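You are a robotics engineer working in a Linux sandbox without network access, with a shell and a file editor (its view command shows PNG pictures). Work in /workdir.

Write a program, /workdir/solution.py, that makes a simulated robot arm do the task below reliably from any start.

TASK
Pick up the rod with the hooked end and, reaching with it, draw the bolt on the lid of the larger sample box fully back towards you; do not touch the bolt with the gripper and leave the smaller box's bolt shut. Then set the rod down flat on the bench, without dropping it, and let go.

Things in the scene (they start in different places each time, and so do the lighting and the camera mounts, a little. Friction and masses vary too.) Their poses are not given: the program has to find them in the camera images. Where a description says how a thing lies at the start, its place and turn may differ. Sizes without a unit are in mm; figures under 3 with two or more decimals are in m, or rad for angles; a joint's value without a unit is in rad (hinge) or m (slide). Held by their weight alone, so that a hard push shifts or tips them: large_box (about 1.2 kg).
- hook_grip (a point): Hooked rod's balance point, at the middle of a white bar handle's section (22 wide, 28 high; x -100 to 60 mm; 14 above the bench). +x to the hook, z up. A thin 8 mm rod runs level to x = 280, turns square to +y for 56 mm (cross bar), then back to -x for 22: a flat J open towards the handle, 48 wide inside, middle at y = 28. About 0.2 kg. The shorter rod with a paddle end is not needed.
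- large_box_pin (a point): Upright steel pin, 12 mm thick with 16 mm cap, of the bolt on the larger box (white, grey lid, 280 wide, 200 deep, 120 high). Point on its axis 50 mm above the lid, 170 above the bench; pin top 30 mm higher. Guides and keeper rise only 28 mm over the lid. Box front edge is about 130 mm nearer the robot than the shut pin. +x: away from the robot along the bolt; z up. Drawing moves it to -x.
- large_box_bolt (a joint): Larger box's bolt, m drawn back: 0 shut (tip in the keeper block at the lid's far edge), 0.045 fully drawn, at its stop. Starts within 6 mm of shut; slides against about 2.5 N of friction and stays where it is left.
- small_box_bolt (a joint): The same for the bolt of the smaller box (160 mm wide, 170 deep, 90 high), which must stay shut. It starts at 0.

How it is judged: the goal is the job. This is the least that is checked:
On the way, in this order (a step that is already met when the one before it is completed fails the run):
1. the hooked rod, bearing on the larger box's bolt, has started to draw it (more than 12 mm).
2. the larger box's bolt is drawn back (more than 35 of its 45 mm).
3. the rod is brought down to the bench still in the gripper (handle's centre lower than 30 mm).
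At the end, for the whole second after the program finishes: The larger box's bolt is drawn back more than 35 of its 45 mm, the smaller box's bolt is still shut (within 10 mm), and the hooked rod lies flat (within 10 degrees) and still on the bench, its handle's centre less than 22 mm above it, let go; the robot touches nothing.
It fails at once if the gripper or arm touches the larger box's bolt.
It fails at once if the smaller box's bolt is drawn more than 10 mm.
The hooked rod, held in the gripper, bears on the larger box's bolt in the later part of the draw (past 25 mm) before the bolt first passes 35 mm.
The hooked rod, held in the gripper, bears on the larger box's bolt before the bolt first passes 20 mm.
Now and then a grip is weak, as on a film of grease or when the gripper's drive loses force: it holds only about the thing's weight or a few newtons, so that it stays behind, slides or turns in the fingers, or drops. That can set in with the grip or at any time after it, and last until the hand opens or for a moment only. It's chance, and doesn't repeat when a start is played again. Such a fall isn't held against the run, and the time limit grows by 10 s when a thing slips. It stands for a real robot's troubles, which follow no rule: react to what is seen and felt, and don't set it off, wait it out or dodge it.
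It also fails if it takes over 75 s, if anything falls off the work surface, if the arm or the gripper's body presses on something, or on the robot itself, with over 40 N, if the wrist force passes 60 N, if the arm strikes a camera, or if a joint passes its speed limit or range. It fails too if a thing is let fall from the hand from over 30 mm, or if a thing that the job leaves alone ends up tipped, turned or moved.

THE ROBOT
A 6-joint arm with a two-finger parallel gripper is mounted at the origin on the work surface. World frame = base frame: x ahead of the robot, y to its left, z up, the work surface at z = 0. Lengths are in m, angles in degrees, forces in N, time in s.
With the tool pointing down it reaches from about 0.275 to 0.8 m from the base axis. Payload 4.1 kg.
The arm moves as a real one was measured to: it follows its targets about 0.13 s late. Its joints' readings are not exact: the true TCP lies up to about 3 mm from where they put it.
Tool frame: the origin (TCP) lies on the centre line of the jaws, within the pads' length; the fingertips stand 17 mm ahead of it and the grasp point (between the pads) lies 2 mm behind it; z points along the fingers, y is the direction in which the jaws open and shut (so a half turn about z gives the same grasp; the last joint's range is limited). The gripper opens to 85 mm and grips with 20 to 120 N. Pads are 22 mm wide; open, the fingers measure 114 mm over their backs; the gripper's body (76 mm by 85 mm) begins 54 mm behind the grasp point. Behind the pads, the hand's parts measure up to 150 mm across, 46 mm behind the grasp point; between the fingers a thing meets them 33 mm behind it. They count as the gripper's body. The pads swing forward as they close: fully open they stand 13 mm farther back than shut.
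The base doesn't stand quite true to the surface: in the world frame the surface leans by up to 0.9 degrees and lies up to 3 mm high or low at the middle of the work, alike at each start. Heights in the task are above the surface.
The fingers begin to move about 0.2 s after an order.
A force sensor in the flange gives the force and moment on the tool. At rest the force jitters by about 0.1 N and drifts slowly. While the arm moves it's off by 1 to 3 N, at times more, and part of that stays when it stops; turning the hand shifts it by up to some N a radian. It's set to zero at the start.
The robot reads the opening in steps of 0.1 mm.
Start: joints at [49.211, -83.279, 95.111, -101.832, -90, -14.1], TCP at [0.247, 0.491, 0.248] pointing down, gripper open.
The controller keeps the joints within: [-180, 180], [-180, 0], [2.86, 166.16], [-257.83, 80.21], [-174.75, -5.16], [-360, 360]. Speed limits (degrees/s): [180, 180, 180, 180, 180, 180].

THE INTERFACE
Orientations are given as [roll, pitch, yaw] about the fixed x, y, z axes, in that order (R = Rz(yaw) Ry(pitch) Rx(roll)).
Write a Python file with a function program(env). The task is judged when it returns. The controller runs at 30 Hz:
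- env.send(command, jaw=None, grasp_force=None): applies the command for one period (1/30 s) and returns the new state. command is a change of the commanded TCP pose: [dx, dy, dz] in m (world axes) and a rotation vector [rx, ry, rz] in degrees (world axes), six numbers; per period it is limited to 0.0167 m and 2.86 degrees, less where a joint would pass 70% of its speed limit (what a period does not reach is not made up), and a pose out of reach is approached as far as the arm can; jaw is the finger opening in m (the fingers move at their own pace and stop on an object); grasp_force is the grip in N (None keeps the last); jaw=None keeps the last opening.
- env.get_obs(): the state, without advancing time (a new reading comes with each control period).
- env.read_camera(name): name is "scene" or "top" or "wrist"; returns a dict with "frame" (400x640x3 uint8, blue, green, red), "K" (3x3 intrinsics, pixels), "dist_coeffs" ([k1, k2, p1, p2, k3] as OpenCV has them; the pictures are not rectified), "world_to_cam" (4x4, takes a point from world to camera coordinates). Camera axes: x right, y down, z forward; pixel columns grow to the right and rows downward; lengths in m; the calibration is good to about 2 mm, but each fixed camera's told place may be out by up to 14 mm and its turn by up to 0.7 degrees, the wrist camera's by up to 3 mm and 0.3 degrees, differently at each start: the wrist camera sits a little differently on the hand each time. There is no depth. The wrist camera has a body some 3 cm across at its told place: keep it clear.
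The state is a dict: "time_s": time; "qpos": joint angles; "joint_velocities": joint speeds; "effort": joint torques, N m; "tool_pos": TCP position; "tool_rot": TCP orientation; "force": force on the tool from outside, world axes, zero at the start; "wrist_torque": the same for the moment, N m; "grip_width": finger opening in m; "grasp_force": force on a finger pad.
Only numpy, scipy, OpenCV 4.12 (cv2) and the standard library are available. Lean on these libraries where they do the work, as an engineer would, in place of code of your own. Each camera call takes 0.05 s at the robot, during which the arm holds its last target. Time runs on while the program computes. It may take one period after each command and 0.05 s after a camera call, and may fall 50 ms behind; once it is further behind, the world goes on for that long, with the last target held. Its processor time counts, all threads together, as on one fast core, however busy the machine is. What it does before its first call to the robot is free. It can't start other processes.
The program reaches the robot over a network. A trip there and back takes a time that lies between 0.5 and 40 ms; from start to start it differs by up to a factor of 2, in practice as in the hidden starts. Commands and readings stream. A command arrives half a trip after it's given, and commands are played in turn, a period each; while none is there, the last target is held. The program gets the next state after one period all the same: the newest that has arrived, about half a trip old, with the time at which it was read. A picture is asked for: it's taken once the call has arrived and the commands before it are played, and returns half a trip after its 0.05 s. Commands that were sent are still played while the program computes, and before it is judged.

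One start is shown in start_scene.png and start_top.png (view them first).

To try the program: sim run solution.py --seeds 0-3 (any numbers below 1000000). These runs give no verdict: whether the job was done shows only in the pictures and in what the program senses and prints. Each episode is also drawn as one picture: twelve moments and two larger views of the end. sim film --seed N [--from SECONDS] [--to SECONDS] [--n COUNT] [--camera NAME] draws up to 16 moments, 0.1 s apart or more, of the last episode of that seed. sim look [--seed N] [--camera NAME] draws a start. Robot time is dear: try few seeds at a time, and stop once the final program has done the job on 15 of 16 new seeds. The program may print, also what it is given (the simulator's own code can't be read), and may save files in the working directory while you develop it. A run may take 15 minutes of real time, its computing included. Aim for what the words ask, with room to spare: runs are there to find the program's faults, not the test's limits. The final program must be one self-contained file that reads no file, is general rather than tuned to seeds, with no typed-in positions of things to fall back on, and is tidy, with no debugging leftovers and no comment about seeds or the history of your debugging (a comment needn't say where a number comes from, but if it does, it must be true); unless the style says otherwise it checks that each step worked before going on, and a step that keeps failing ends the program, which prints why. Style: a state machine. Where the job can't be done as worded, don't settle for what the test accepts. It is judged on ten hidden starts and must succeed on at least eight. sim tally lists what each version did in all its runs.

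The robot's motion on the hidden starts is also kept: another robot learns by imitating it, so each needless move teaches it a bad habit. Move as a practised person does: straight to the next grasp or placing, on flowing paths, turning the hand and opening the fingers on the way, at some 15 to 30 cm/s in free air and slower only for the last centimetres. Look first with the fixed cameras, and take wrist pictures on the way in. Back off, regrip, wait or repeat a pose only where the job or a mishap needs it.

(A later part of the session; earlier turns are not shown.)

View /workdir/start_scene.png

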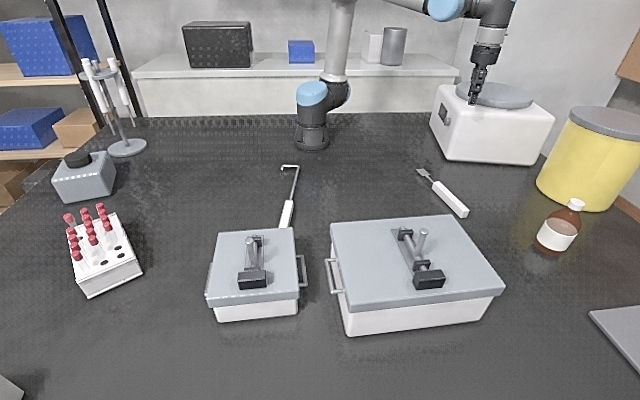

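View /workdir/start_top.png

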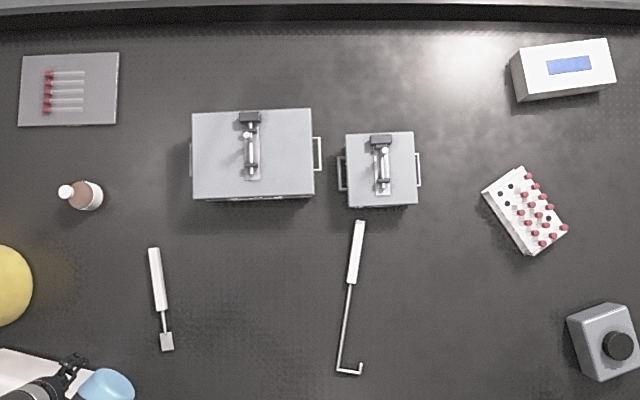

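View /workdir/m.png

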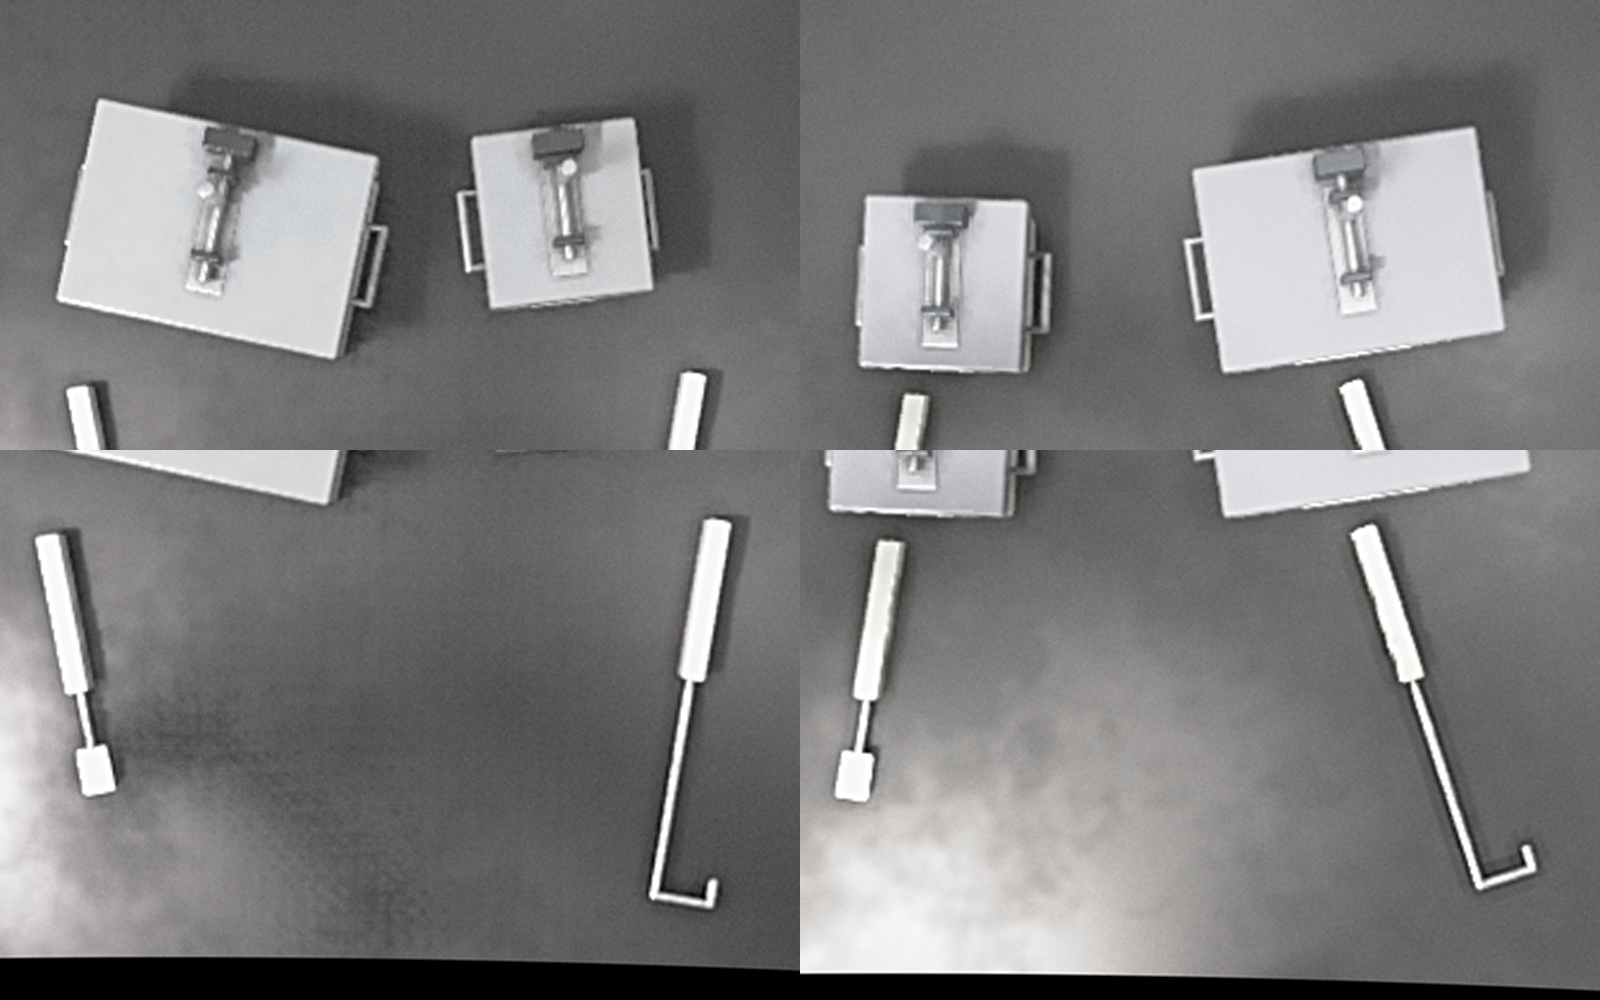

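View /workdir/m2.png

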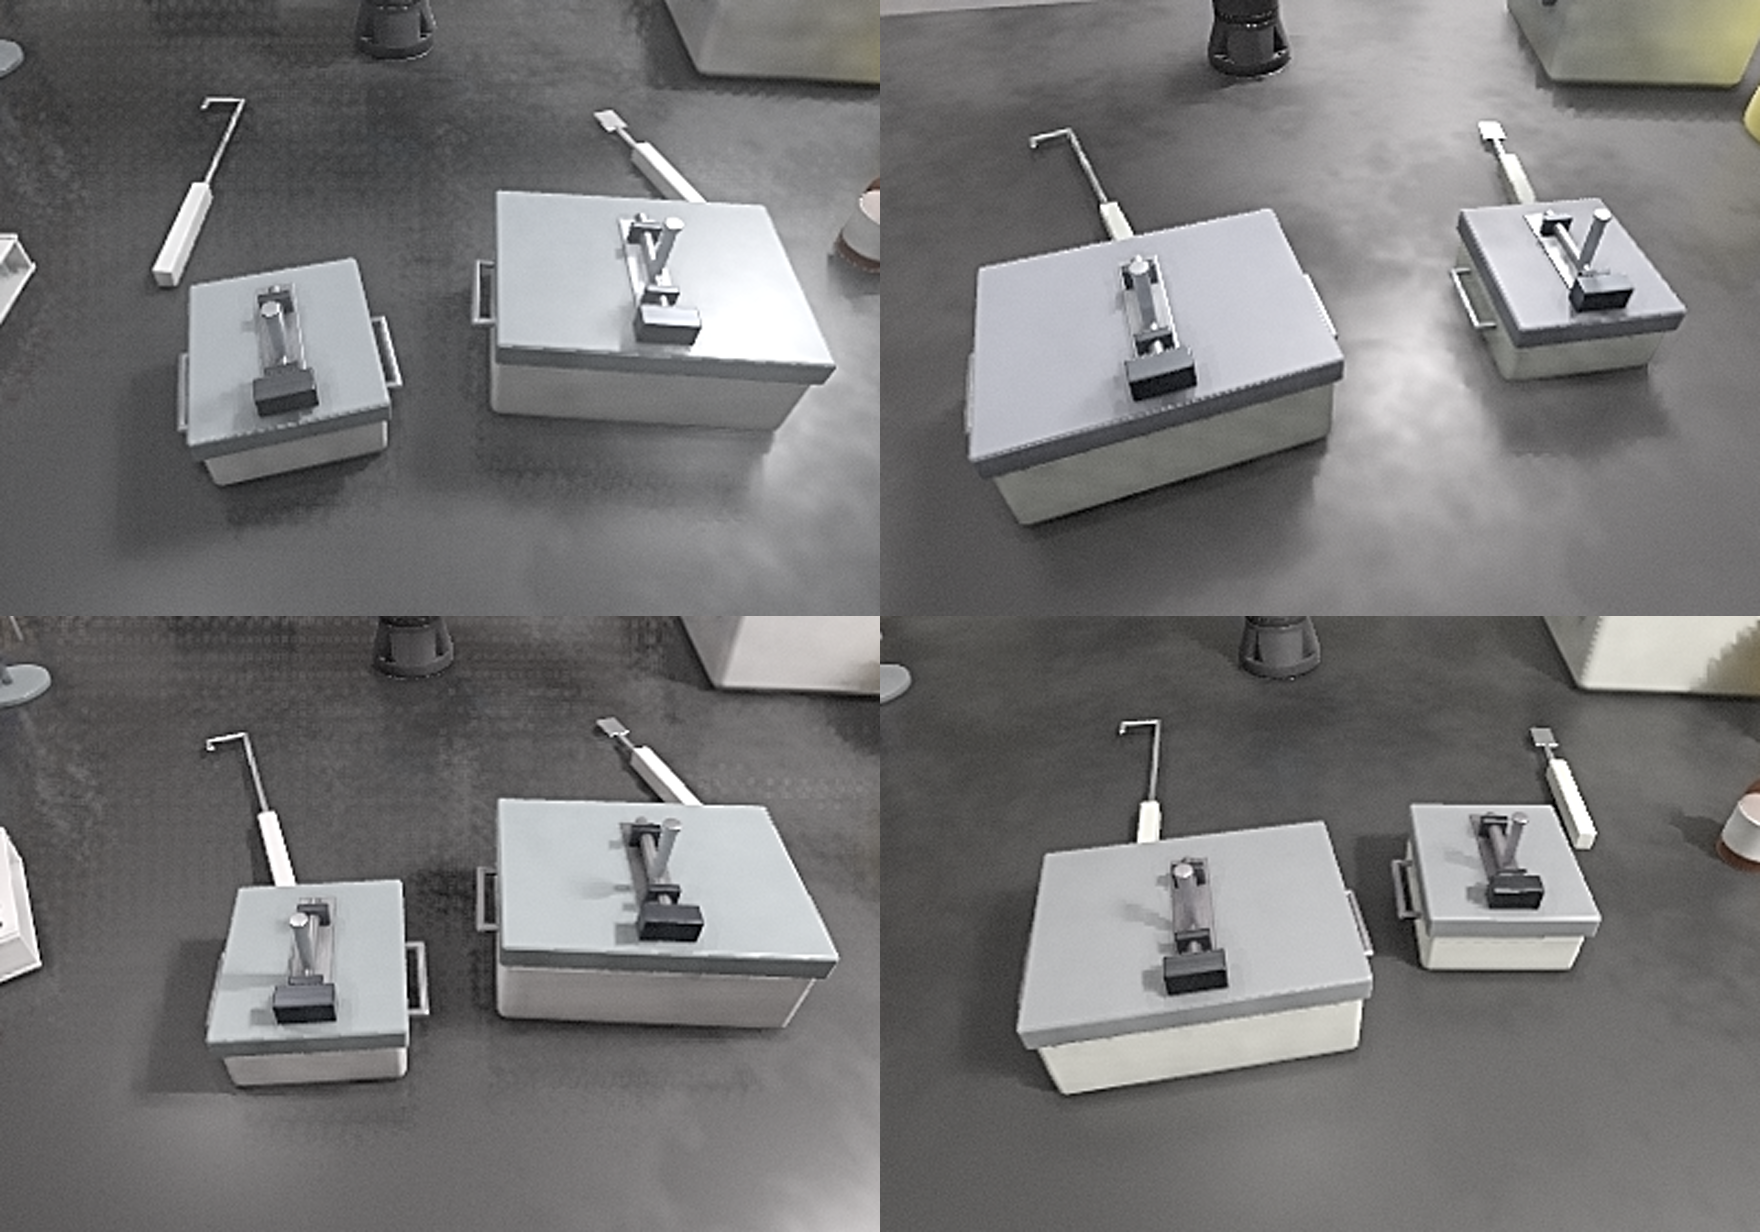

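```bash
cd /workdir; mkdir -p looks; for i in 0 1 2 3 4 5 6 7; do cp pics/look_$((i+1)).png looks/t$i.png; done; for s in $(seq 8 47); do f=$(sim look --seed $s --camera top | awk '{print $2}'); cp $f looks/t$s.png; done
python3 -c "
import cv2,numpy as np
ims=[cv2.resize(cv2.imread(f'looks/t{i}.png'),None,fx=.55,fy=.55,interpolation=cv2.INTER_AREA) for i in range(8,48)]
cv2.imwrite('m.png',np.vstack([np.hstack(ims[i:i+5]) for i in range(0,40,5)]))"
```

View /workdir/m.png

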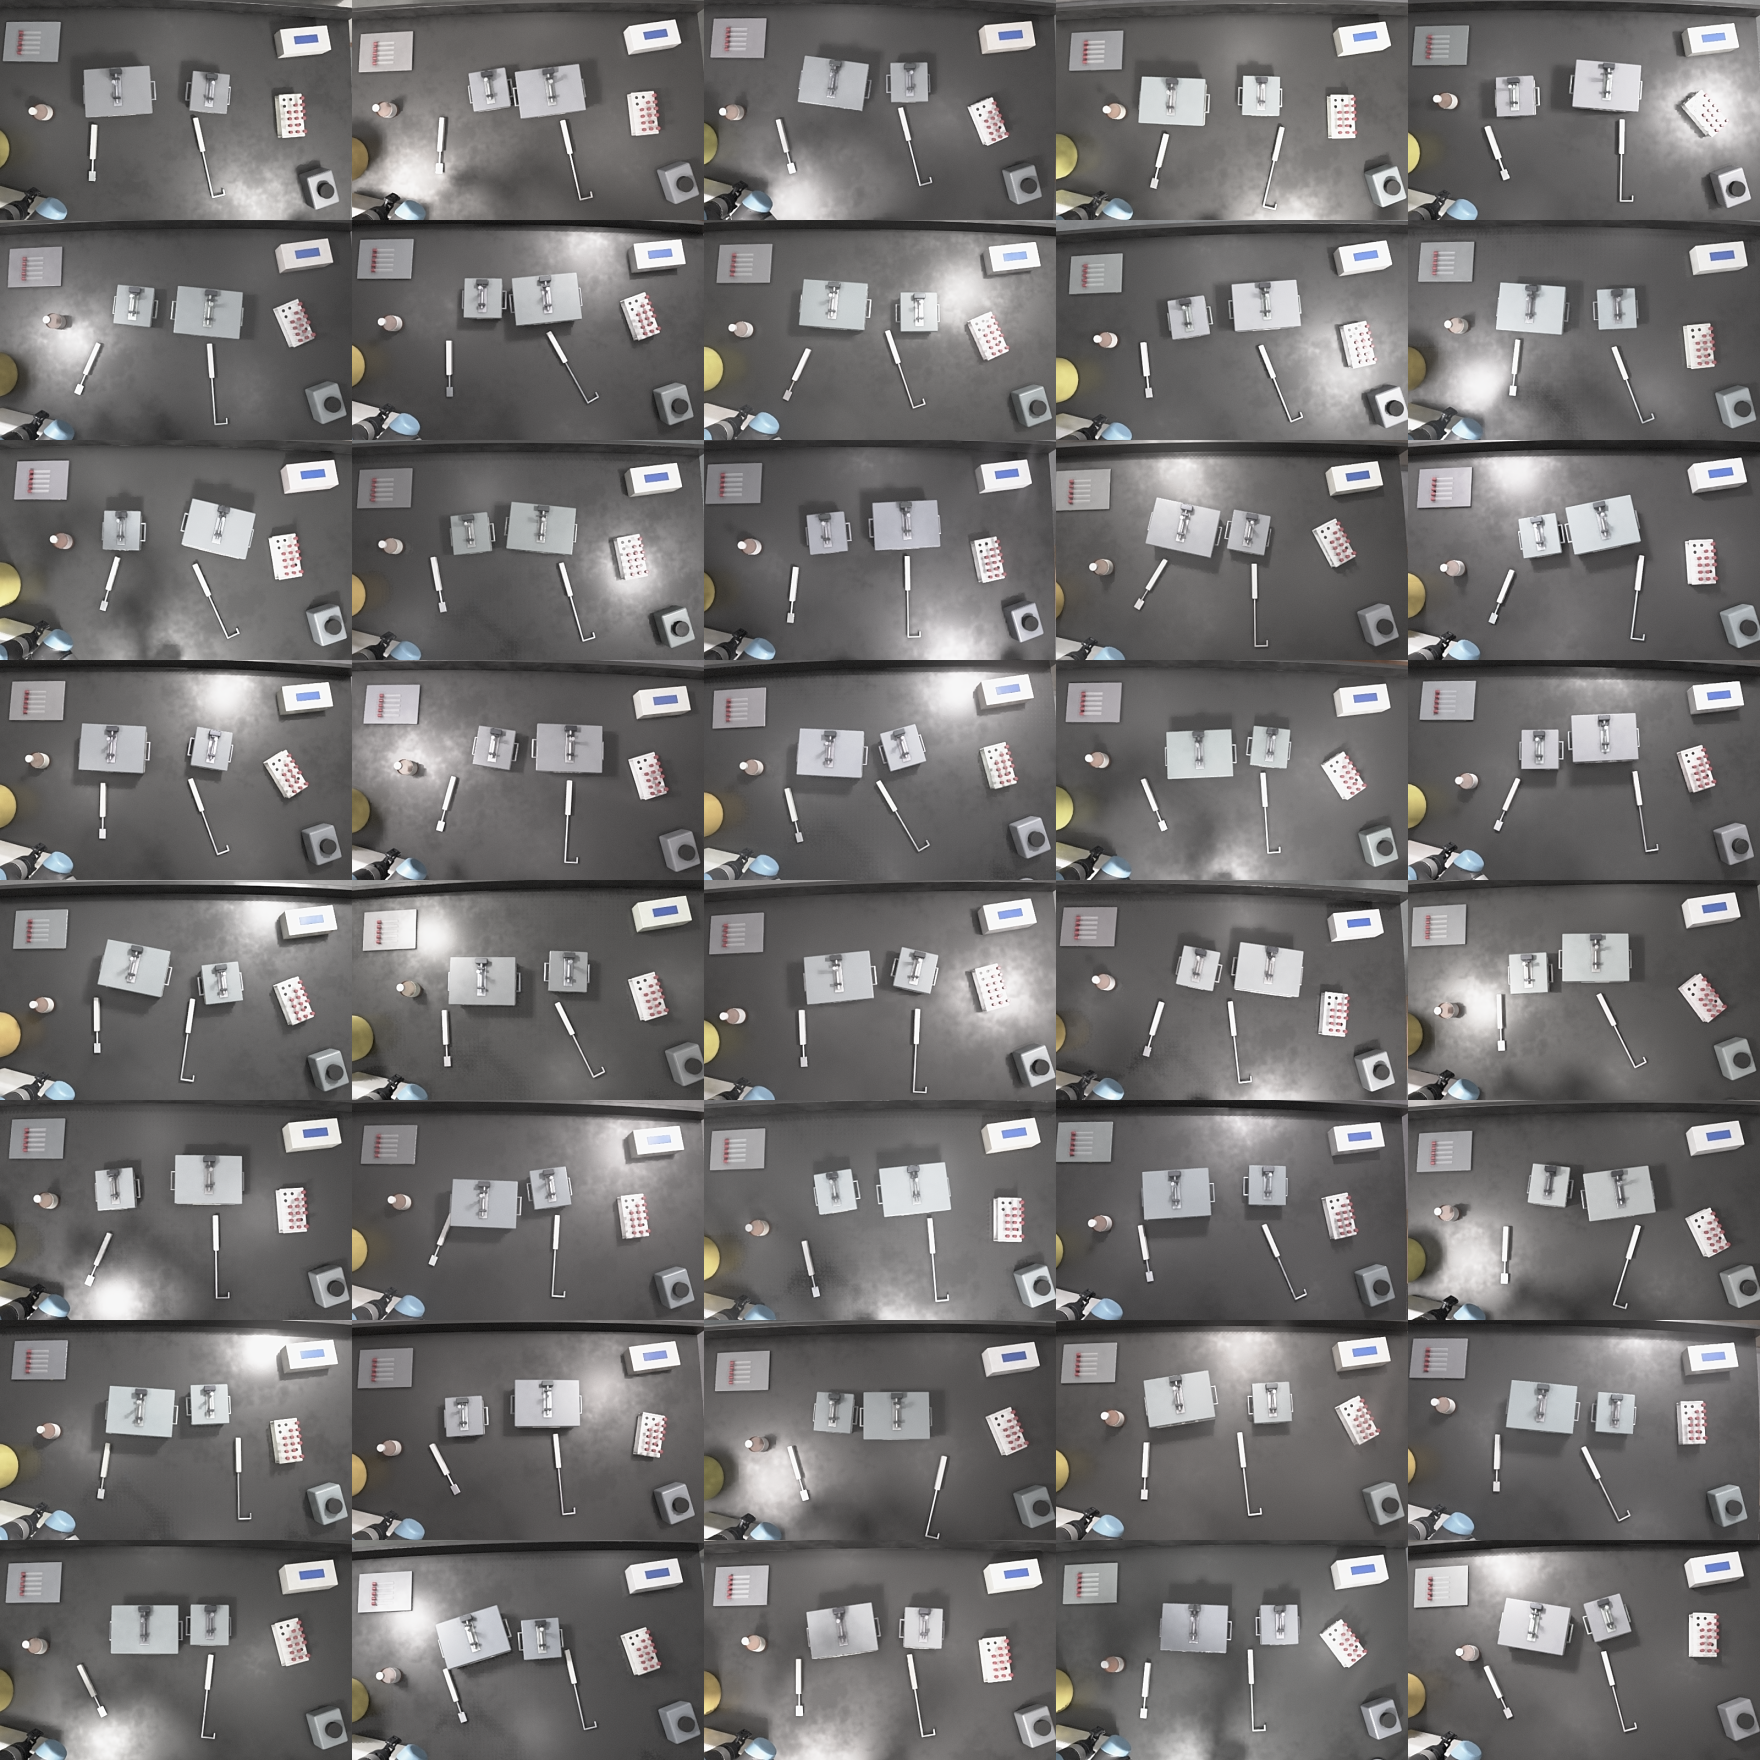

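```bash
cd /workdir; cat > part1.py <<'E'
"""Draw the bolt of the larger sample box with the hooked rod, then lay the rod down.

The top camera finds the rod and the box. Wrist pictures taken on the way in refine the
rod's pose and, through it, the top camera's calibration. The job is a state machine
(class Job): each state checks its result and returns the next state.
Lengths are in m, angles in rad, forces in N.
"""
import cv2
import numpy as np
from scipy.ndimage import gaussian_filter1d
from scipy.optimize import least_squares
from scipy.spatial.transform import Rotation

PERIOD = 1 / 30
UP = np.array([0.0, 0.0, 1.0])

# The rod, in the frame of its balance point.
HANDLE = np.array([[x, y, z] for x in (-0.100, 0.060) for y in (-0.011, 0.011)
                   for z in (-0.014, 0.014)])
WIRE = np.array([[0.060, 0, 0], [0.280, 0, 0], [0.280, 0.056, 0], [0.258, 0.056, 0]])
WIRE_RADIUS = 0.004
REST_HEIGHT = 0.014

# The larger box, in the frame of the middle of its lid.
LID_HALF = np.array([0.103, 0.143])
LID_HEIGHT = 0.120
PIN_SHUT = 0.030
PIN_TOP = 0.080
CAP_RADIUS = 0.008
STROKE = 0.045


# ---------------------------------------------------------------- geometry

def matrix(pose):
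    """4x4 transform of a pose [x, y, z, roll, pitch, yaw]."""
    frame = np.eye(4)
    frame[:3, :3] = Rotation.from_euler("xyz", pose[3:]).as_matrix()
    frame[:3, 3] = pose[:3]
    return frame


def pose_of(frame):
    return np.r_[frame[:3, 3], Rotation.from_matrix(frame[:3, :3]).as_euler("xyz")]


def apply(frame, points):
    return np.asarray(points) @ frame[:3, :3].T + frame[:3, 3]


def wrap(angle):
    return (angle + np.pi) % (2 * np.pi) - np.pi


def along(a, b, spacing, margin=0.0):
    """Evenly spaced points between a and b, and the direction at each."""
    length = np.linalg.norm(b - a)
    steps = np.linspace(margin, length - margin, max(4, int(length / spacing)))
    direction = (b - a) / length
    return a + steps[:, None] * direction, np.tile(direction, (len(steps), 1))


# ---------------------------------------------------------------- vision

class View:
    """A picture with its calibration. `correction` takes the camera's told world to the
    true one; `hand` is (tool frame, opening) where the fingers are in the picture."""

    def __init__(self, shot, correction=np.eye(4), hand=None):
        self.shot, self.hand = shot, hand
        self.grey = cv2.cvtColor(shot["frame"], cv2.COLOR_BGR2GRAY).astype(np.float32)
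        self.K = np.asarray(shot["K"], float)
        self.distortion = np.asarray(shot["dist_coeffs"], float)
        self.to_camera = np.asarray(shot["world_to_cam"]) @ np.linalg.inv(correction)
        self.centre = np.linalg.inv(self.to_camera)[:3, 3]

    def pixels(self, points):
        local = apply(self.to_camera, points)
        uv, _ = cv2.projectPoints(local.reshape(-1, 3), np.zeros(3), np.zeros(3),
                                  self.K, self.distortion)
        return uv.reshape(local.shape[:-1] + (2,))

    def scale(self, points):
        """Pixels per metre at the points."""
        return self.K[0, 0] / apply(self.to_camera, points)[..., 2]

    def sample(self, uv):
        return cv2.remap(self.grey, uv.astype(np.float32), None, cv2.INTER_LINEAR,
                         borderMode=cv2.BORDER_REPLICATE)

    def sees(self, points):
        """Which points are inside the picture and not behind the fingers."""
        local, uv = apply(self.to_camera, points), self.pixels(points)
        seen = np.hypot(local[:, 0], local[:, 1]) < 1.6 * local[:, 2]
        seen &= ((uv > 3) & (uv < np.array(self.grey.shape[::-1]) - 4)).all(axis=1)
        if self.hand is not None:
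            to_tool = np.linalg.inv(self.hand[0])
            eye = apply(to_tool, self.centre)
            rays = apply(to_tool, points) - eye
            for face in (-0.013, 0.013):
                share = (face - eye[0]) / np.minimum(rays[:, 0], -1e-6)
                _, y, z = (eye + share[:, None] * rays).T
                beside_gap = np.abs(y) > self.hand[1] / 2 - 0.004
                seen &= ~((share < 1) & (z < 0.020) & (beside_gap | (z < -0.030)))
        return seen

    def plan(self, height, middle, size, step):
        """Square map of a level plane, columns along x and rows along y."""
        corner = np.r_[np.asarray(middle) - step * (size - 1) / 2, height]
        to_ray = np.c_[step * self.to_camera[:3, :2], apply(self.to_camera, corner)]
        uv, _ = cv2.initUndistortRectifyMap(self.K, self.distortion, np.linalg.inv(to_ray),
                                            np.eye(3), (size, size), cv2.CV_32FC2)
        return self.sample(uv)


def search_plane(view, height, yaws, score, size=280, step=0.004):
    """Best level pose under the camera. `score(image, at)` rates a map turned so that the
    thing's x runs along its columns; `at(map, x, y)` reads a map at an offset."""
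    def at(image, x, y):
        return np.roll(image, (-round(y / step), -round(x / step)), axis=(0, 1))

    plan = view.plan(height, view.centre[:2], size, step)
    middle = (size - 1) / 2
    found = []
    for yaw in yaws:
        turn = cv2.getRotationMatrix2D((middle, middle), np.degrees(yaw), 1)
        image = cv2.warpAffine(plan, turn, (size, size), borderMode=cv2.BORDER_REPLICATE)
        _, value, _, cell = cv2.minMaxLoc(score(image, at))
        xy = view.centre[:2] + step * (np.array(cell) - middle) @ turn[:, :2]
        found.append((value, np.r_[xy, height, 0, 0, yaw]))
    return max(found, key=lambda item: item[0])[1]


def rod_score(image, at):
    """A broad bright stripe that a long thin one continues."""
    def stripe(half_width, cells, full):
        sides = np.maximum(at(image, 0, half_width), at(image, 0, -half_width))
        bright = cv2.dilate(np.clip((image - sides) / full, 0, 1), np.ones((3, 1)))
        return cv2.blur(bright, (cells, 1))

    return at(stripe(0.020, 36, 50), -0.020, 0) * at(stripe(0.008, 50, 25), 0.165, 0)


def lid_score(image, at):
    """A bright rectangle of the larger lid's size."""
    rise_x = cv2.blur(np.clip(at(image, 0.004, 0) - at(image, -0.004, 0), -25, 25), (1, 68))
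    rise_y = cv2.blur(np.clip(at(image, 0, 0.004) - at(image, 0, -0.004), -25, 25), (48, 1))
    x, y = LID_HALF
    return at(rise_x, -x, 0) - at(rise_x, x, 0) + at(rise_y, 0, -y) - at(rise_y, 0, y)


def outline(view, frame, corners):
    """Silhouette of a convex bright body as lines (from, to, 0), the body on their left."""
    hull = cv2.convexHull(view.pixels(apply(frame, corners)).astype(np.float32),
                          returnPoints=False).ravel()
    return [(corners[i], corners[j], 0.0) for i, j in zip(hull, np.roll(hull, -1))]


def rod_lines(view, frame):
    return outline(view, frame, HANDLE) + [(a, b, WIRE_RADIUS) for a, b in zip(WIRE, WIRE[1:])]


def lid_lines(view, frame):
    signs = np.array([[1, 1], [-1, 1], [-1, -1], [1, -1]])
    return outline(view, frame, np.c_[signs * LID_HALF, np.zeros(4)])


def trace(view, frame, lines, reach):
    """Look across model lines for edges (radius 0) or bright wires, up to `reach` away.
    Returns the model points, their image normals, the pixels found, and the number of
    points looked for."""
    parts = [along(a, b, 0.007, 0.005) for a, b, _ in lines]
    points, directions = (np.vstack(column) for column in zip(*parts))
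    radius = np.repeat([line[2] for line in lines], [len(part[0]) for part in parts])
    seen = view.sees(apply(frame, points))
    if not seen.any():
        return points[:0], None, None, 0
    points, directions, radius = points[seen], directions[seen], radius[seen]
    world = apply(frame, points)
    uv, scale = view.pixels(world), view.scale(world)
    tangent = view.pixels(apply(frame, points + 0.001 * directions)) - uv
    normal = tangent[:, ::-1] * [1, -1] / np.linalg.norm(tangent, axis=1, keepdims=True)
    offsets = np.linspace(-1, 1, 61) * np.maximum(reach * scale, 2.5)[:, None]

    def profile(shift):
        return view.sample(uv[:, None] + (offsets + shift)[..., None] * normal[:, None])

    half = (radius * scale)[:, None]
    rise, fall = profile(1 - half) - profile(-1 - half), profile(half - 1) - profile(half + 1)
    wire = np.sqrt(np.maximum(rise, 0) * np.maximum(fall, 0))
    response = gaussian_filter1d(np.where(half > 0, wire, fall), 1.5, axis=1)
    best = response.argmax(axis=1)
    good = (response.max(axis=1) > 10) & (best > 0) & (best < 60)
    found = uv + offsets[np.arange(len(best)), best][:, None] * normal
    return points[good], normal[good], found[good], len(points)


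def fit(views, model, guess, spread, reaches=(0.012, 0.005)):
    """Fit a line model to pictures, from a guess good to `spread` in each coordinate.
    Returns the pose and the share of the model's visible points that bear it out."""
    pose, spread = np.array(guess, float), np.asarray(spread)
    for reach in reaches:
        frame = matrix(pose)
        traces = [(view,) + trace(view, frame, model(view, frame), reach) for view in views]
        sought = sum(item[4] for item in traces)
        traces = [item for item in traces if len(item[1])]
        if not traces:
            return pose, 0.0

        def misses(change):
            moved = matrix(guess + change * spread)
            return np.concatenate([((view.pixels(apply(moved, points)) - found) * normal).sum(1)
                                   for view, points, normal, found, _ in traces])

        change = least_squares(lambda c: np.r_[np.arctan(misses(c) / 2) * 2, 0.7 * c],
                               (pose - guess) / spread, method="lm", ftol=1e-3, max_nfev=90).x
        pose = guess + change * spread
    return pose, np.count_nonzero(np.abs(misses(change)) < 1.5) / sought


def find_box(view):
    guess = search_plane(view, LID_HEIGHT, np.radians(np.arange(-42, 43, 3)), lid_score)
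    return fit([view], lid_lines, guess, [0.02, 0.02, 0.003, 0.002, 0.002, 0.1], (0.008, 0.004))


def find_pin(view, box):
    """The pin's (x, y) on the lid, from the round rim of its cap, and the rim's contrast."""
    x, y = np.meshgrid(np.arange(PIN_SHUT - STROKE - 0.008, PIN_SHUT + 0.008, 0.0005),
                       np.arange(-0.006, 0.0061, 0.001))
    caps = np.c_[x.ravel(), y.ravel(), np.full(x.size, PIN_TOP)]
    world = apply(matrix(box), caps)
    angles = np.linspace(0, 2 * np.pi, 20, endpoint=False)
    ring = CAP_RADIUS * np.c_[np.cos(angles), np.sin(angles), np.zeros(20)]
    rim = view.pixels(world.mean(axis=0) + ring) - view.pixels(world.mean(axis=0))
    uv = view.pixels(world)[:, None]
    core, inside, outside = (view.sample(uv + share * rim) for share in (0.3, 0.7, 1.25))
    contrast = np.sqrt(np.clip(inside - outside, 0, 80)).mean(axis=1) ** 2
    contrast -= np.c_[core, inside].std(axis=1)
    return caps[contrast.argmax(), :2], contrast.max()
E
cat > t1.py <<'E'
from part1 import *
import pickle,time,sys
d=pickle.load(open('data/s1.pkl','rb'))['top']
out=[]
for s in range(48):
    sh=dict(d,frame=cv2.imread(f'looks/t{s}.png')) if s>3 else pickle.load(open(f'data/s{s}.pkl','rb'))['top']
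    v=View(sh);t=time.process_time()
    g=search_plane(v,.014,np.radians(np.arange(0,360,4)),rod_score);t1=time.process_time()
    r,q=fit([v],rod_lines,g,[.02,.02,.015,.005,.005,.1],(.02,.008,.005));t2=time.process_time()
    b,qb=find_box(v);t3=time.process_time();p,c=find_pin(v,b);t4=time.process_time()
    print(s,r[:3].round(3),np.degrees(r[5]).round(),round(q,2),b[:3].round(3),np.degrees(b[5]).round(),round(qb,2),(p*1e3).round(1),round(c),np.diff([t,t1,t2,t3,t4]).round(3))
    im=cv2.resize(sh['frame'],None,fx=4,fy=4,interpolation=cv2.INTER_CUBIC)
    u=((v.pixels(apply(matrix(b),np.r_[p,.08]))+.5)*4).astype(int)
    cv2.circle(im,tuple(u),2,(0,0,255),-1)
    out.append(im[u[1]-100:u[1]+140,u[0]-70:u[0]+70])
cv2.imwrite('m.png',np.vstack([np.hstack(out[i:i+12]) for i in range(0,48,12)]))
E
OMP_NUM_THREADS=1 OPENBLAS_NUM_THREADS=1 OPENCV_FOR_THREADS_NUM=1 python3 t1.py
```

View /workdir/m.png

```text
0 [ 0.481 -0.301  0.017] 170.0 1.0 [0.721 0.184 0.122] -12.0 1.0 [23.5  0. ] 23 [0.146 0.029 0.063 0.003]
1 [ 0.478 -0.195  0.008] 198.0 1.0 [ 0.699 -0.148  0.123] 9.0 0.99 [31.  0.] 63 [0.159 0.022 0.067 0.004]
2 [ 0.526 -0.215  0.024] 193.0 1.0 [0.716 0.174 0.129] -10.0 0.92 [25.  3.] 32 [0.163 0.021 0.072 0.004]
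3 [ 0.494 -0.229  0.018] 179.0 0.98 [ 0.72  -0.157  0.13 ] 3.0 0.95 [29.5  2. ] 58 [0.173 0.026 0.065 0.004]
4 [ 0.475 -0.144  0.011] 205.0 0.99 [0.694 0.232 0.127] -4.0 0.93 [27.5  5. ] 24 [0.204 0.025 0.068 0.004]
5 [ 0.481 -0.198  0.01 ] 200.0 0.99 [ 0.709 -0.156  0.131] -2.0 0.96 [25. -2.] 35 [0.158 0.022 0.067 0.004]
6 [ 0.411 -0.09   0.009] 210.0 1.0 [0.703 0.24  0.132] -1.0 1.0 [27.5 -1. ] 45 [0.158 0.022 0.055 0.004]
7 [ 0.477 -0.188  0.025] 188.0 1.0 [ 0.72  -0.132  0.132] -0.0 1.0 [26.5  2. ] 70 [0.135 0.022 0.062 0.004]
8 [ 0.494 -0.135  0.003] 191.0 1.0 [0.702 0.225 0.144] 3.0 0.92 [26.5 -1. ] 47 [0.159 0.025 0.065 0.004]
9 [ 0.481 -0.206  0.005] 191.0 0.98 [ 0.701 -0.121  0.121] 7.0 0.93 [27.5  2. ] 56 [0.153 0.021 0.076 0.004]
10 [ 0.544 -0.145 -0.015] 193.0 1.0 [0.742 0.179 0.125] -9.0 0.95 [20. -2.] 28 [0.166 0.023 0.068 0.004]
11 [ 0.447 -0.234  0.002] 165.0 1.0 [0.665 0.233 0.122] -4.0 0.95 [25.5  5. ] 35 [0.163 0.021 0.074 0.004]
12 [ 0.483 -0.2    0.003] 177.0 0.99 [ 0.725 -0.125  0.123] -6.0 0.97 [23.5 -1. ] 42 [0.182 0.02  0.068 0.005]
13 [ 0.463 -0.187 -0.006] 183.0 1.0 [ 0.695 -0.165  0.124] -7.0 1.0 [20.5  1. ] 34 [0.158 0.026 0.067 0.004]
14 [ 0.531 -0.169  0.002] 208.0 1.0 [ 0.756 -0.106  0.128] 5.0 0.97 [23.5 -1. ] 56 [0.162 0.02  0.064 0.004]
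15 [ 0.531 -0.089  0.006] 197.0 1.0 [0.738 0.178 0.118] -5.0 0.93 [22.  2.] 67 [0.153 0.02  0.063 0.004]
16 [ 0.461 -0.191  0.018] 200.0 0.99 [ 0.726 -0.173  0.126] 3.0 0.84 [26.  4.] 43 [0.158 0.019 0.065 0.004]
17 [ 0.453 -0.197  0.002] 199.0 1.0 [0.718 0.206 0.132] -5.0 0.97 [26. -1.] 11 [0.157 0.027 0.067 0.003]
18 [ 0.47  -0.15   0.001] 203.0 1.0 [ 0.706 -0.209  0.132] -15.0 0.92 [29.  2.] 51 [0.166 0.029 0.082 0.004]
19 [ 0.47  -0.205 -0.001] 194.0 0.99 [ 0.716 -0.084  0.118] -7.0 0.97 [22.5  0. ] 58 [0.177 0.024 0.077 0.004]
20 [ 0.5   -0.152 -0.004] 179.0 1.0 [ 0.727 -0.14   0.13 ] 2.0 0.91 [25. -1.] 58 [0.167 0.027 0.072 0.004]
21 [ 0.463 -0.126  0.013] 179.0 1.0 [0.722 0.185 0.136] -13.0 0.89 [26. -2.] 56 [0.156 0.024 0.067 0.004]
22 [ 0.497 -0.275  0.034] 171.0 0.98 [ 0.727 -0.105  0.143] 10.0 0.99 [26.5  2. ] 64 [0.171 0.025 0.069 0.004]
23 [ 0.493 -0.124 -0.012] 199.0 1.0 [0.723 0.255 0.116] -4.0 0.92 [24. -1.] 55 [0.156 0.022 0.05  0.003]
24 [ 0.477 -0.211  0.008] 175.0 0.99 [ 0.712 -0.204  0.131] -3.0 0.82 [23.5  0. ] 54 [0.147 0.029 0.069 0.004]
25 [ 0.491 -0.063 -0.005] 209.0 1.0 [0.701 0.192 0.115] -4.0 0.97 [26.  3.] 55 [0.165 0.022 0.07  0.005]
26 [ 0.515 -0.176 -0.011] 182.0 0.99 [0.694 0.117 0.116] 1.0 0.96 [25. -1.] 50 [0.172 0.026 0.073 0.004]
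27 [ 0.521 -0.278 -0.001] 186.0 1.0 [ 0.764 -0.116  0.117] 1.0 0.99 [22.5  0. ] 63 [0.17  0.025 0.072 0.004]
28 [ 0.489 -0.086  0.   ] 170.0 1.0 [0.721 0.156 0.118] -12.0 0.94 [23.  4.] 70 [0.17  0.025 0.069 0.004]
29 [ 0.475 -0.2    0.027] 205.0 1.0 [0.663 0.175 0.126] -2.0 0.83 [28.  4.] 61 [0.153 0.019 0.06  0.004]
30 [ 0.437 -0.19   0.024] 176.0 1.0 [0.678 0.155 0.129] 5.0 0.94 [26.  3.] 53 [0.171 0.023 0.091 0.004]
31 [ 0.477 -0.024  0.008] 185.0 1.0 [ 0.702 -0.187  0.133] -9.0 0.85 [31.5  1. ] 43 [0.189 0.022 0.078 0.005]
32 [ 0.518 -0.135  0.017] 205.0 1.0 [ 0.76  -0.075  0.139] -1.0 0.94 [24.  0.] 65 [0.182 0.024 0.074 0.005]
33 [ 0.499 -0.207  0.022] 179.0 1.0 [ 0.748 -0.164  0.146] -2.0 0.74 [23.  1.] 54 [0.18  0.023 0.07  0.004]
34 [ 0.504 -0.155 -0.006] 175.0 1.0 [0.653 0.167 0.113] -3.0 0.99 [22.5  1. ] 49 [0.185 0.023 0.074 0.005]
35 [ 0.485 -0.259  0.03 ] 183.0 1.0 [ 0.703 -0.173  0.147] 5.0 0.93 [25.  1.] 45 [0.175 0.023 0.073 0.005]
36 [ 0.465 -0.213 -0.004] 202.0 1.0 [0.695 0.214 0.138] 3.0 0.99 [26.5 -2. ] 64 [0.185 0.021 0.074 0.004]
37 [ 0.456 -0.243  0.025] 161.0 1.0 [ 0.689 -0.175  0.136] 7.0 0.96 [30.  0.] 20 [0.176 0.023 0.075 0.004]
38 [ 0.488 -0.318  0.002] 178.0 1.0 [0.705 0.129 0.124] -5.0 1.0 [25.  1.] 38 [0.17  0.023 0.048 0.003]
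39 [ 0.51  -0.162 -0.009] 184.0 1.0 [ 0.741 -0.11   0.108] -1.0 1.0 [24. -3.] 53 [0.115 0.017 0.062 0.004]
40 [ 0.403 -0.3    0.005] 165.0 0.99 [ 0.681 -0.095  0.126] -1.0 0.98 [25.5  0. ] 57 [0.167 0.018 0.065 0.005]
41 [ 0.516 -0.068  0.028] 185.0 1.0 [0.76  0.204 0.137] 8.0 0.9 [25.5  0. ] 50 [0.177 0.024 0.07  0.003]
42 [ 0.459 -0.062  0.01 ] 205.0 1.0 [0.724 0.156 0.138] -7.0 0.99 [25. -2.] 54 [0.184 0.026 0.091 0.005]
43 [ 0.504 -0.173  0.022] 172.0 1.0 [0.709 0.109 0.146] -1.0 0.99 [24.5  0. ] 21 [0.172 0.024 0.063 0.003]
44 [ 0.528 -0.227  0.005] 191.0 1.0 [0.683 0.217 0.117] 17.0 0.99 [25.  2.] 51 [0.148 0.029 0.067 0.004]
45 [ 0.506 -0.173  0.029] 188.0 1.0 [0.703 0.138 0.14 ] 7.0 0.86 [27.5  1. ] 69 [0.16  0.021 0.062 0.004]
46 [ 0.531 -0.112 -0.003] 181.0 1.0 [0.719 0.139 0.128] -3.0 0.92 [22.5 -1. ] 35 [0.14  0.016 0.055 0.005]
47 [ 0.523 -0.139  0.019] 193.0 1.0 [0.727 0.192 0.134] -11.0 0.99 [26.5  1. ] 50 [0.165 0.023 0.071 0.004]
```

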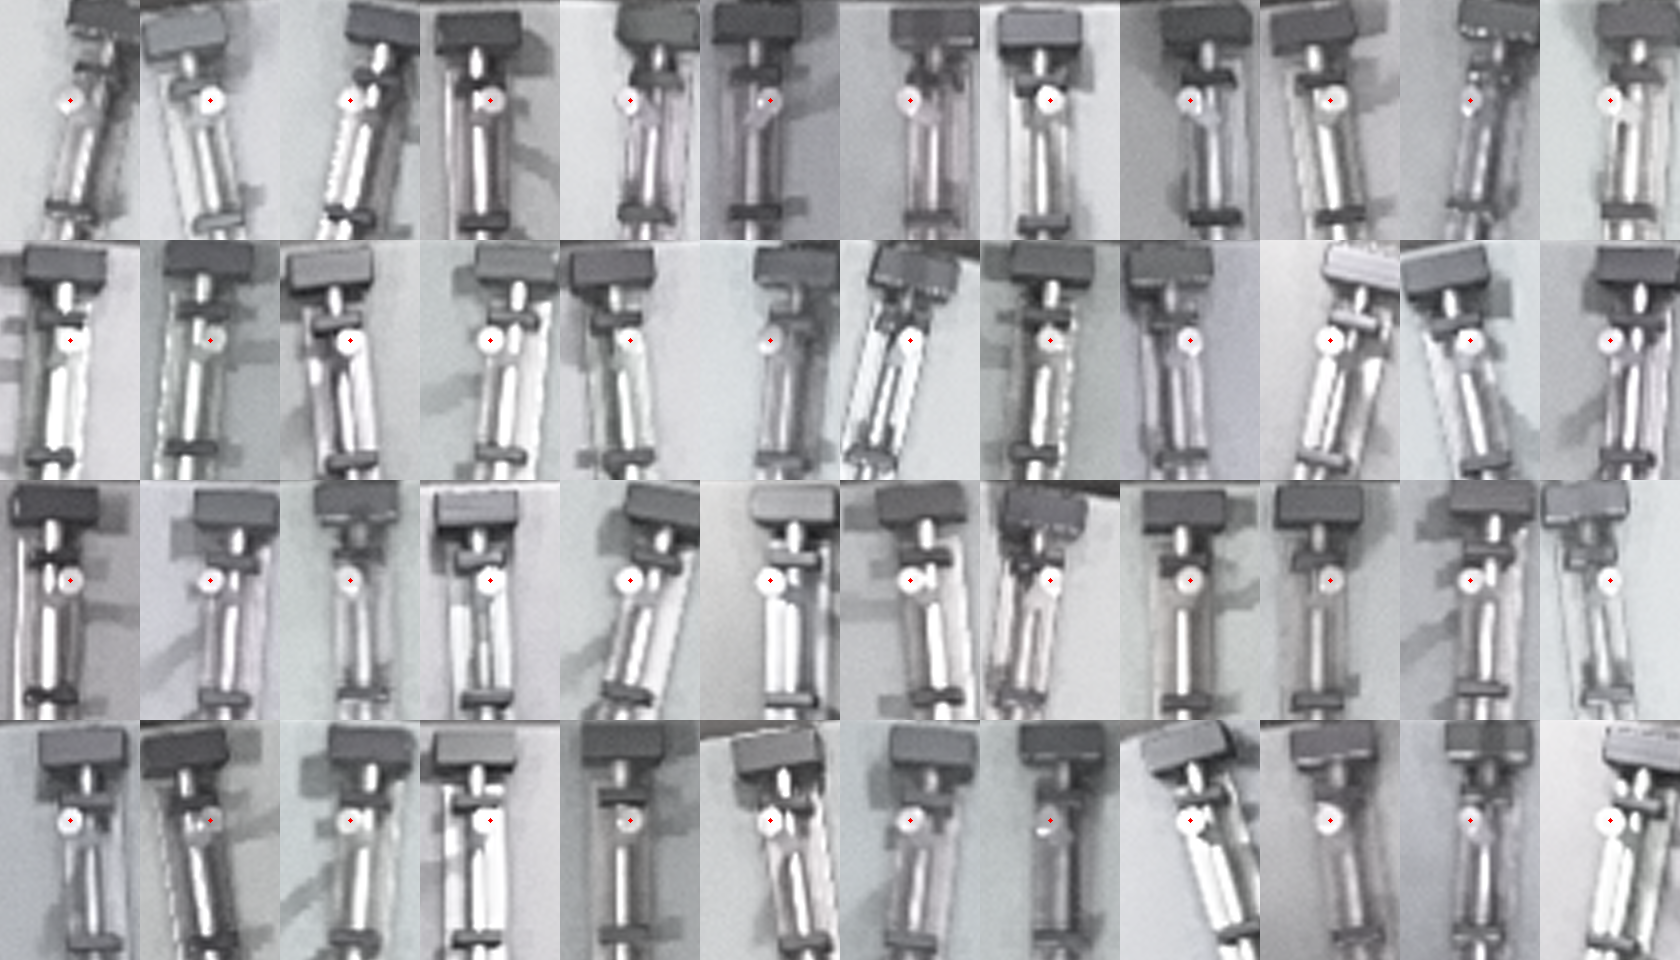

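```bash
cd /workdir; cat > part2.py <<'E'


# ---------------------------------------------------------------- motion

class Arm:
    """Moves the tool by strokes: smooth changes of pose that may overlap in time, so that
    paths flow round corners and a goal can be corrected under way."""

    MAX_SPEED = 0.33
    MAX_TURN = np.radians(80)

    def __init__(self, env):
        self.env = env
        self.state = env.get_obs()
        self.pose = self.measured()
        self.pose[3] %= 2 * np.pi
        self.steps = np.zeros((0, 6))
        self.jaw = self.grip = None
        self.forces = [self.state["force"]]

    def measured(self):
        return np.r_[self.state["tool_pos"], np.radians(self.state["tool_rot"])]

    def goal(self):
        return self.pose + self.steps.sum(axis=0)

    def time_left(self):
        return len(self.steps) * PERIOD

    def force(self, readings=3):
        return np.mean(self.forces[-readings:], axis=0)

    def stroke(self, change, speed=0.28, delay=0.0, ramp=0.4):
        """Add a change of pose that starts after `delay`; returns the time it ends."""
        cruise = max(np.linalg.norm(change[:3]) / speed,
                     np.linalg.norm(change[3:]) / self.MAX_TURN, ramp)
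        times = np.arange(PERIOD / 2, cruise + ramp, PERIOD)
        pace = np.sin(np.pi / 2 * np.minimum(np.minimum(times, times[::-1]) / ramp, 1)) ** 2
        first = max(0, round(delay / PERIOD))
        end = first + len(pace)
        self.steps = np.pad(self.steps, ((0, max(0, end - len(self.steps))), (0, 0)))
        self.steps[first:end] += np.outer(pace / pace.sum(), change)
        return end * PERIOD

    def shift(self, offset, **timing):
        return self.stroke(np.r_[offset, 0, 0, 0], **timing)

    def head_for(self, pose, **timing):
        """Add the stroke that makes `pose` the goal, turning the shorter way if the last
        joint's range allows it."""
        change = pose - self.goal()
        change[3:] = wrap(change[3:])
        last_joint = np.radians(self.state["qpos"][5]) - self.steps[:, 5].sum() - change[5]
        if abs(last_joint) > np.radians(300) and abs(change[5]) > 0.5:
            change[5] += 2 * np.pi * np.sign(last_joint)
        return self.stroke(change, **timing)

    def tick(self):
        """Play one control period; what exceeds the speed limits is put off to the next."""
        step = np.zeros(6)
        if len(self.steps):
            excess = max(np.linalg.norm(self.steps[0, :3]) / (self.MAX_SPEED * PERIOD),
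                         np.linalg.norm(self.steps[0, 3:]) / (1.03 * self.MAX_TURN * PERIOD), 1)
            step = self.steps[0] / excess
            rest, self.steps = self.steps[0] - step, self.steps[1:]
            if excess > 1:
                self.steps = np.vstack([rest + self.steps[:1].sum(axis=0), self.steps[1:]])
        before, after = Rotation.from_euler("xyz", [self.pose[3:], self.pose[3:] + step[3:]])
        turn = (after * before.inv()).as_rotvec(degrees=True)
        self.pose = self.pose + step
        self.state = self.env.send(np.r_[step[:3], turn], jaw=self.jaw, grasp_force=self.grip)
        self.forces.append(self.state["force"])

    def run(self, until=lambda: False, leave=0.0):
        """Play the strokes down to `leave` seconds; True if `until` came true first."""
        while self.time_left() > leave:
            self.tick()
            if until():
                return True
        return False

    def hold(self, seconds):
        self.steps = np.pad(self.steps, ((0, round(seconds / PERIOD)), (0, 0)))

    def stop(self, seconds=0.0):
        """Drop the strokes, braking over the given time."""
        fade = np.linspace(1, 0, round(seconds / PERIOD))
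        self.steps = np.outer(fade, self.steps[:1].sum(axis=0))
E
cat > probe3.py <<'E'


def program(env):
    np.set_printoptions(precision=4,suppress=True)
    arm=Arm(env)
    mount=np.linalg.inv(env.read_camera("wrist")["world_to_cam"]@matrix(arm.measured()))
    def wrist():
        s=env.read_camera("wrist")
        return View(s,hand=(np.linalg.inv(mount@s["world_to_cam"]),arm.state["grip_width"]))
    top=View(env.read_camera("top"))
    g=search_plane(top,.014,np.radians(np.arange(0,360,4)),rod_score)
    r0,q=fit([top],rod_lines,g,[.02,.02,.015,.005,.005,.1],(.02,.008,.005));print('top',r0,q)
    box,q=find_box(top);print(box,q,find_pin(top,box))
    gp=lambda r:np.r_[r[:2],r[2]+.009,np.pi,0,r[5]+np.pi]
    p=gp(r0);p[2]=.24
    e=arm.head_for(p);arm.shift(-.17*UP,speed=.2,delay=e-.5)
    arm.run(lambda:arm.pose[2]<.2)
    v=wrist()
    g=search_plane(v,.014,r0[5]+np.radians([-2,0,2]),rod_score,size=200)
    r,q=fit([v],rod_lines,g,[.02,.02,.005,.01,.01,.1],(.02,.008,.004));print('w1',g,r,q)
    arm.jaw=.055
    arm.head_for(gp(r)+[0,0,.047,0,0,0],ramp=.25)
    arm.run(lambda:arm.pose[2]<.09)
    v2=wrist();print('w2',fit([v2],rod_lines,r,[.02,.02,.005,.01,.01,.1],(.006,.003)))
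    arm.head_for(gp(r),speed=.1,ramp=.3);arm.hold(.2);arm.run()
    print('w3',fit([wrist()],rod_lines,r,[.02,.02,.005,.01,.01,.1],(.006,.003)))
    arm.jaw=0;arm.grip=60;arm.hold(.8);arm.run()
    print('w4',fit([wrist()],rod_lines,r,[.02,.02,.005,.01,.01,.1],(.006,.003)))
    C=matrix(np.r_[r[:3],0,0,r[5]])@np.linalg.inv(matrix(np.r_[r0[:3],0,0,r0[5]]))
    top=View(top.shot,C);box,q=find_box(top);pin,c=find_pin(top,box);print(box,q,pin,c)
    B=matrix(box);ax=B[:3,0]*[1,1,0]
    t=apply(B,[pin[0]-.248,-.028,0]);t[2]=.24
    arm.shift(UP*(.24-arm.pose[2]),speed=.22)
    arm.head_for(np.r_[t,np.pi,0,box[5]+np.pi],delay=.7)
    arm.run(leave=2.4);wrist();arm.run(leave=.3);wrist();arm.hold(.2);arm.run()
    env.read_camera("top");env.read_camera("scene")
    arm.shift(-.06*UP,speed=.12,ramp=.3);arm.hold(.2);arm.run()
    print(find_pin(View(env.read_camera("top"),C),box));env.read_camera("scene")
    f0=arm.force()
    arm.shift(-ax*.052,speed=.06,ramp=.25);arm.hold(.2);arm.run()
    print(find_pin(View(env.read_camera("top"),C),box),(arm.force()-f0)@ax);env.read_camera("scene")
    arm.shift(-ax*.025,speed=.012,ramp=.1);print(arm.run(lambda:(arm.force(2)-f0)@ax>5.5));arm.stop();arm.hold(.4);arm.run()
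    print(find_pin(View(env.read_camera("top"),C),box));env.read_camera("scene");wrist()
    arm.shift(ax*.012,ramp=.2);arm.shift(UP*.06,delay=.25,ramp=.3);arm.hold(.2);arm.run()
    v=View(env.read_camera("top"),C);print(find_pin(v,box),find_box(v))
    e=arm.head_for(np.r_[.42,-.05,.24,np.pi,0,np.pi/2]);arm.shift(UP*-.2,delay=e-.5);arm.hold(.2);arm.run()
    f0=arm.force();arm.shift(-.03*UP,speed=.02,ramp=.1);print(arm.run(lambda:(arm.force(2)-f0)[2]>4),arm.pose,arm.measured());arm.stop()
    arm.jaw=.055;arm.hold(.6);arm.run();arm.shift(UP*.1);arm.run();wrist()
    print(find_pin(View(env.read_camera("top"),C),box))
E
cat > logwrap.py <<'E'


_program = program
def program(env):
    import pickle, time
    class L:
        states=[];shots=[];cmds=[]
        def get_obs(s): return env.get_obs()
        def send(s,c,jaw=None,grasp_force=None):
            if 'FAULT' in globals(): c,jaw,grasp_force=FAULT(s,env.get_obs(),c,jaw,grasp_force)
            o=env.send(c,jaw=jaw,grasp_force=grasp_force);s.states.append(o);s.cmds.append(c);return o
        def read_camera(s,n):
            r=env.read_camera(n);s.shots.append((n,env.get_obs(),r));return r
    l=L()
    try: _program(l)
    finally:
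        f='/workdir/data/r_%d.pkl'%(int(l.shots[1][2]['frame'].sum()));print('LOG',f)
        pickle.dump((l.states,l.shots,l.cmds),open(f,'wb'))
E
cat > go.sh <<'E'
#!/bin/bash
# go.sh program seeds [tag]
sim run $1 --seeds $2 | tee last.txt | grep -v LOG
awk -v t="$3" '/^seed/{s=$2;sub(":","",s)} /LOG/{system("mv "$2" data/run"t s".pkl")}' last.txt
E
chmod +x go.sh; cat part1.py part2.py probe3.py logwrap.py > dev.py; ./go.sh dev.py 0-1
```

```text
seed 0: ran (22.3 s, 0.17 s of it while the program computed)
  peaks (forces smoothed over 0.04 s; joint_speed as a share of its limit): {'wrist_N': 45.06, 'joint_speed': 0.33}
  printed:
    top [ 0.4807 -0.3012  0.0173  0.0021 -0.0009  2.9715] 1.0
    [ 0.7214  0.1841  0.1225 -0.001  -0.0005 -0.2063] 1.0 (array([ 0.024, -0.001]), np.float32(23.566738))
    w1 [ 0.4704 -0.2999  0.014   0.      0.      2.9715] [ 0.4738 -0.3018  0.0183 -0.0056  0.007   2.9914] 1.0
    w2 (array([ 0.4743, -0.3009,  0.0108, -0.0294,  0.0029,  2.9971]), np.float64(0.9298245614035088))
    w3 (array([ 0.4773, -0.2987,  0.0009, -0.0267,  0.0098,  2.995 ]), np.float64(0.7906976744186046))
    w4 (array([ 0.4767, -0.3003,  0.0032, -0.0273,  0.0135,  2.9923]), np.float64(0.8571428571428571))
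    [ 0.7047  0.1881  0.1233 -0.001  -0.0005 -0.1864] 1.0 [ 0.024 -0.001] 23.742353
    (array([ 0.024, -0.001]), np.float32(29.674631))
    (array([-0.014,  0.   ]), np.float32(14.820562)) 2.5624122627291563
    False
    (array([0.0285, 0.006 ]), np.float32(2.0485554))
    (array([0.0275, 0.006 ]), np.float32(1.7473116)) (array([ 0.6816,  0.1919,  0.1232, -0.0006, -0.0003, -0.1859]), np.float64(0.9855072463768116))
    True [ 0.42   -0.05    0.0217  3.1416  0.      1.5708] [ 0.42   -0.05    0.0241 -3.1416 -0.0001  1.5708]
    (array([0.028, 0.006]), np.float32(2.9206133))
seed 1: stopped at 19.47 s: the force at the wrist passed 60 N (19.47 s, 0.16 s of it while the program computed)
  peaks (forces smoothed over 0.04 s; joint_speed as a share of its limit): {'wrist_N': 60.89, 'joint_speed': 0.54}
  printed:
    top [ 0.4782 -0.195   0.0078  0.0002 -0.0005  3.4564] 1.0
    [ 0.6992 -0.1477  0.1234  0.0007 -0.0011  0.1505] 0.9855072463768116 (array([0.031, 0.   ]), np.float32(61.99685))
    w1 [ 0.4916 -0.2113  0.014   0.      0.      3.4564] [ 0.4851 -0.2113  0.0159  0.0014  0.0036  3.4706] 0.967741935483871
    w2 (array([ 0.4851, -0.2101,  0.0103, -0.0185, -0.003 ,  3.4716]), np.float64(0.9298245614035088))
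    w3 (array([ 0.4869, -0.2058, -0.0017, -0.0197,  0.005 ,  3.4674]), np.float64(0.8372093023255814))
    w4 (array([ 0.4868, -0.2038, -0.0038, -0.0189,  0.0051,  3.4713]), np.float64(0.8285714285714286))
    [ 0.7058 -0.161   0.1297  0.0004 -0.0012  0.165 ] 0.9927536231884058 [0.031 0.   ] 62.16191
    (array([0.031, 0.   ]), np.float32(67.11221))
    (array([-0.005,  0.   ]), np.float32(58.029633)) 2.5300519958594294
    False
    (array([0.025, 0.004]), np.float32(-5.008151))
    (array([0.025, 0.004]), np.float32(-4.1093273)) (array([ 0.6913, -0.1646,  0.1269,  0.0001, -0.0006,  0.1652]), np.float64(0.9710144927536232))
    True [ 0.42   -0.05    0.0197  3.1416  0.      1.5708] [ 0.4201 -0.0501  0.0223  3.1411  0.0003  1.5708]
seed 0 drawn, picture: /workdir/pics/film_6_0.png
seed 1 drawn, picture: /workdir/pics/film_6_1.png
2 run
```

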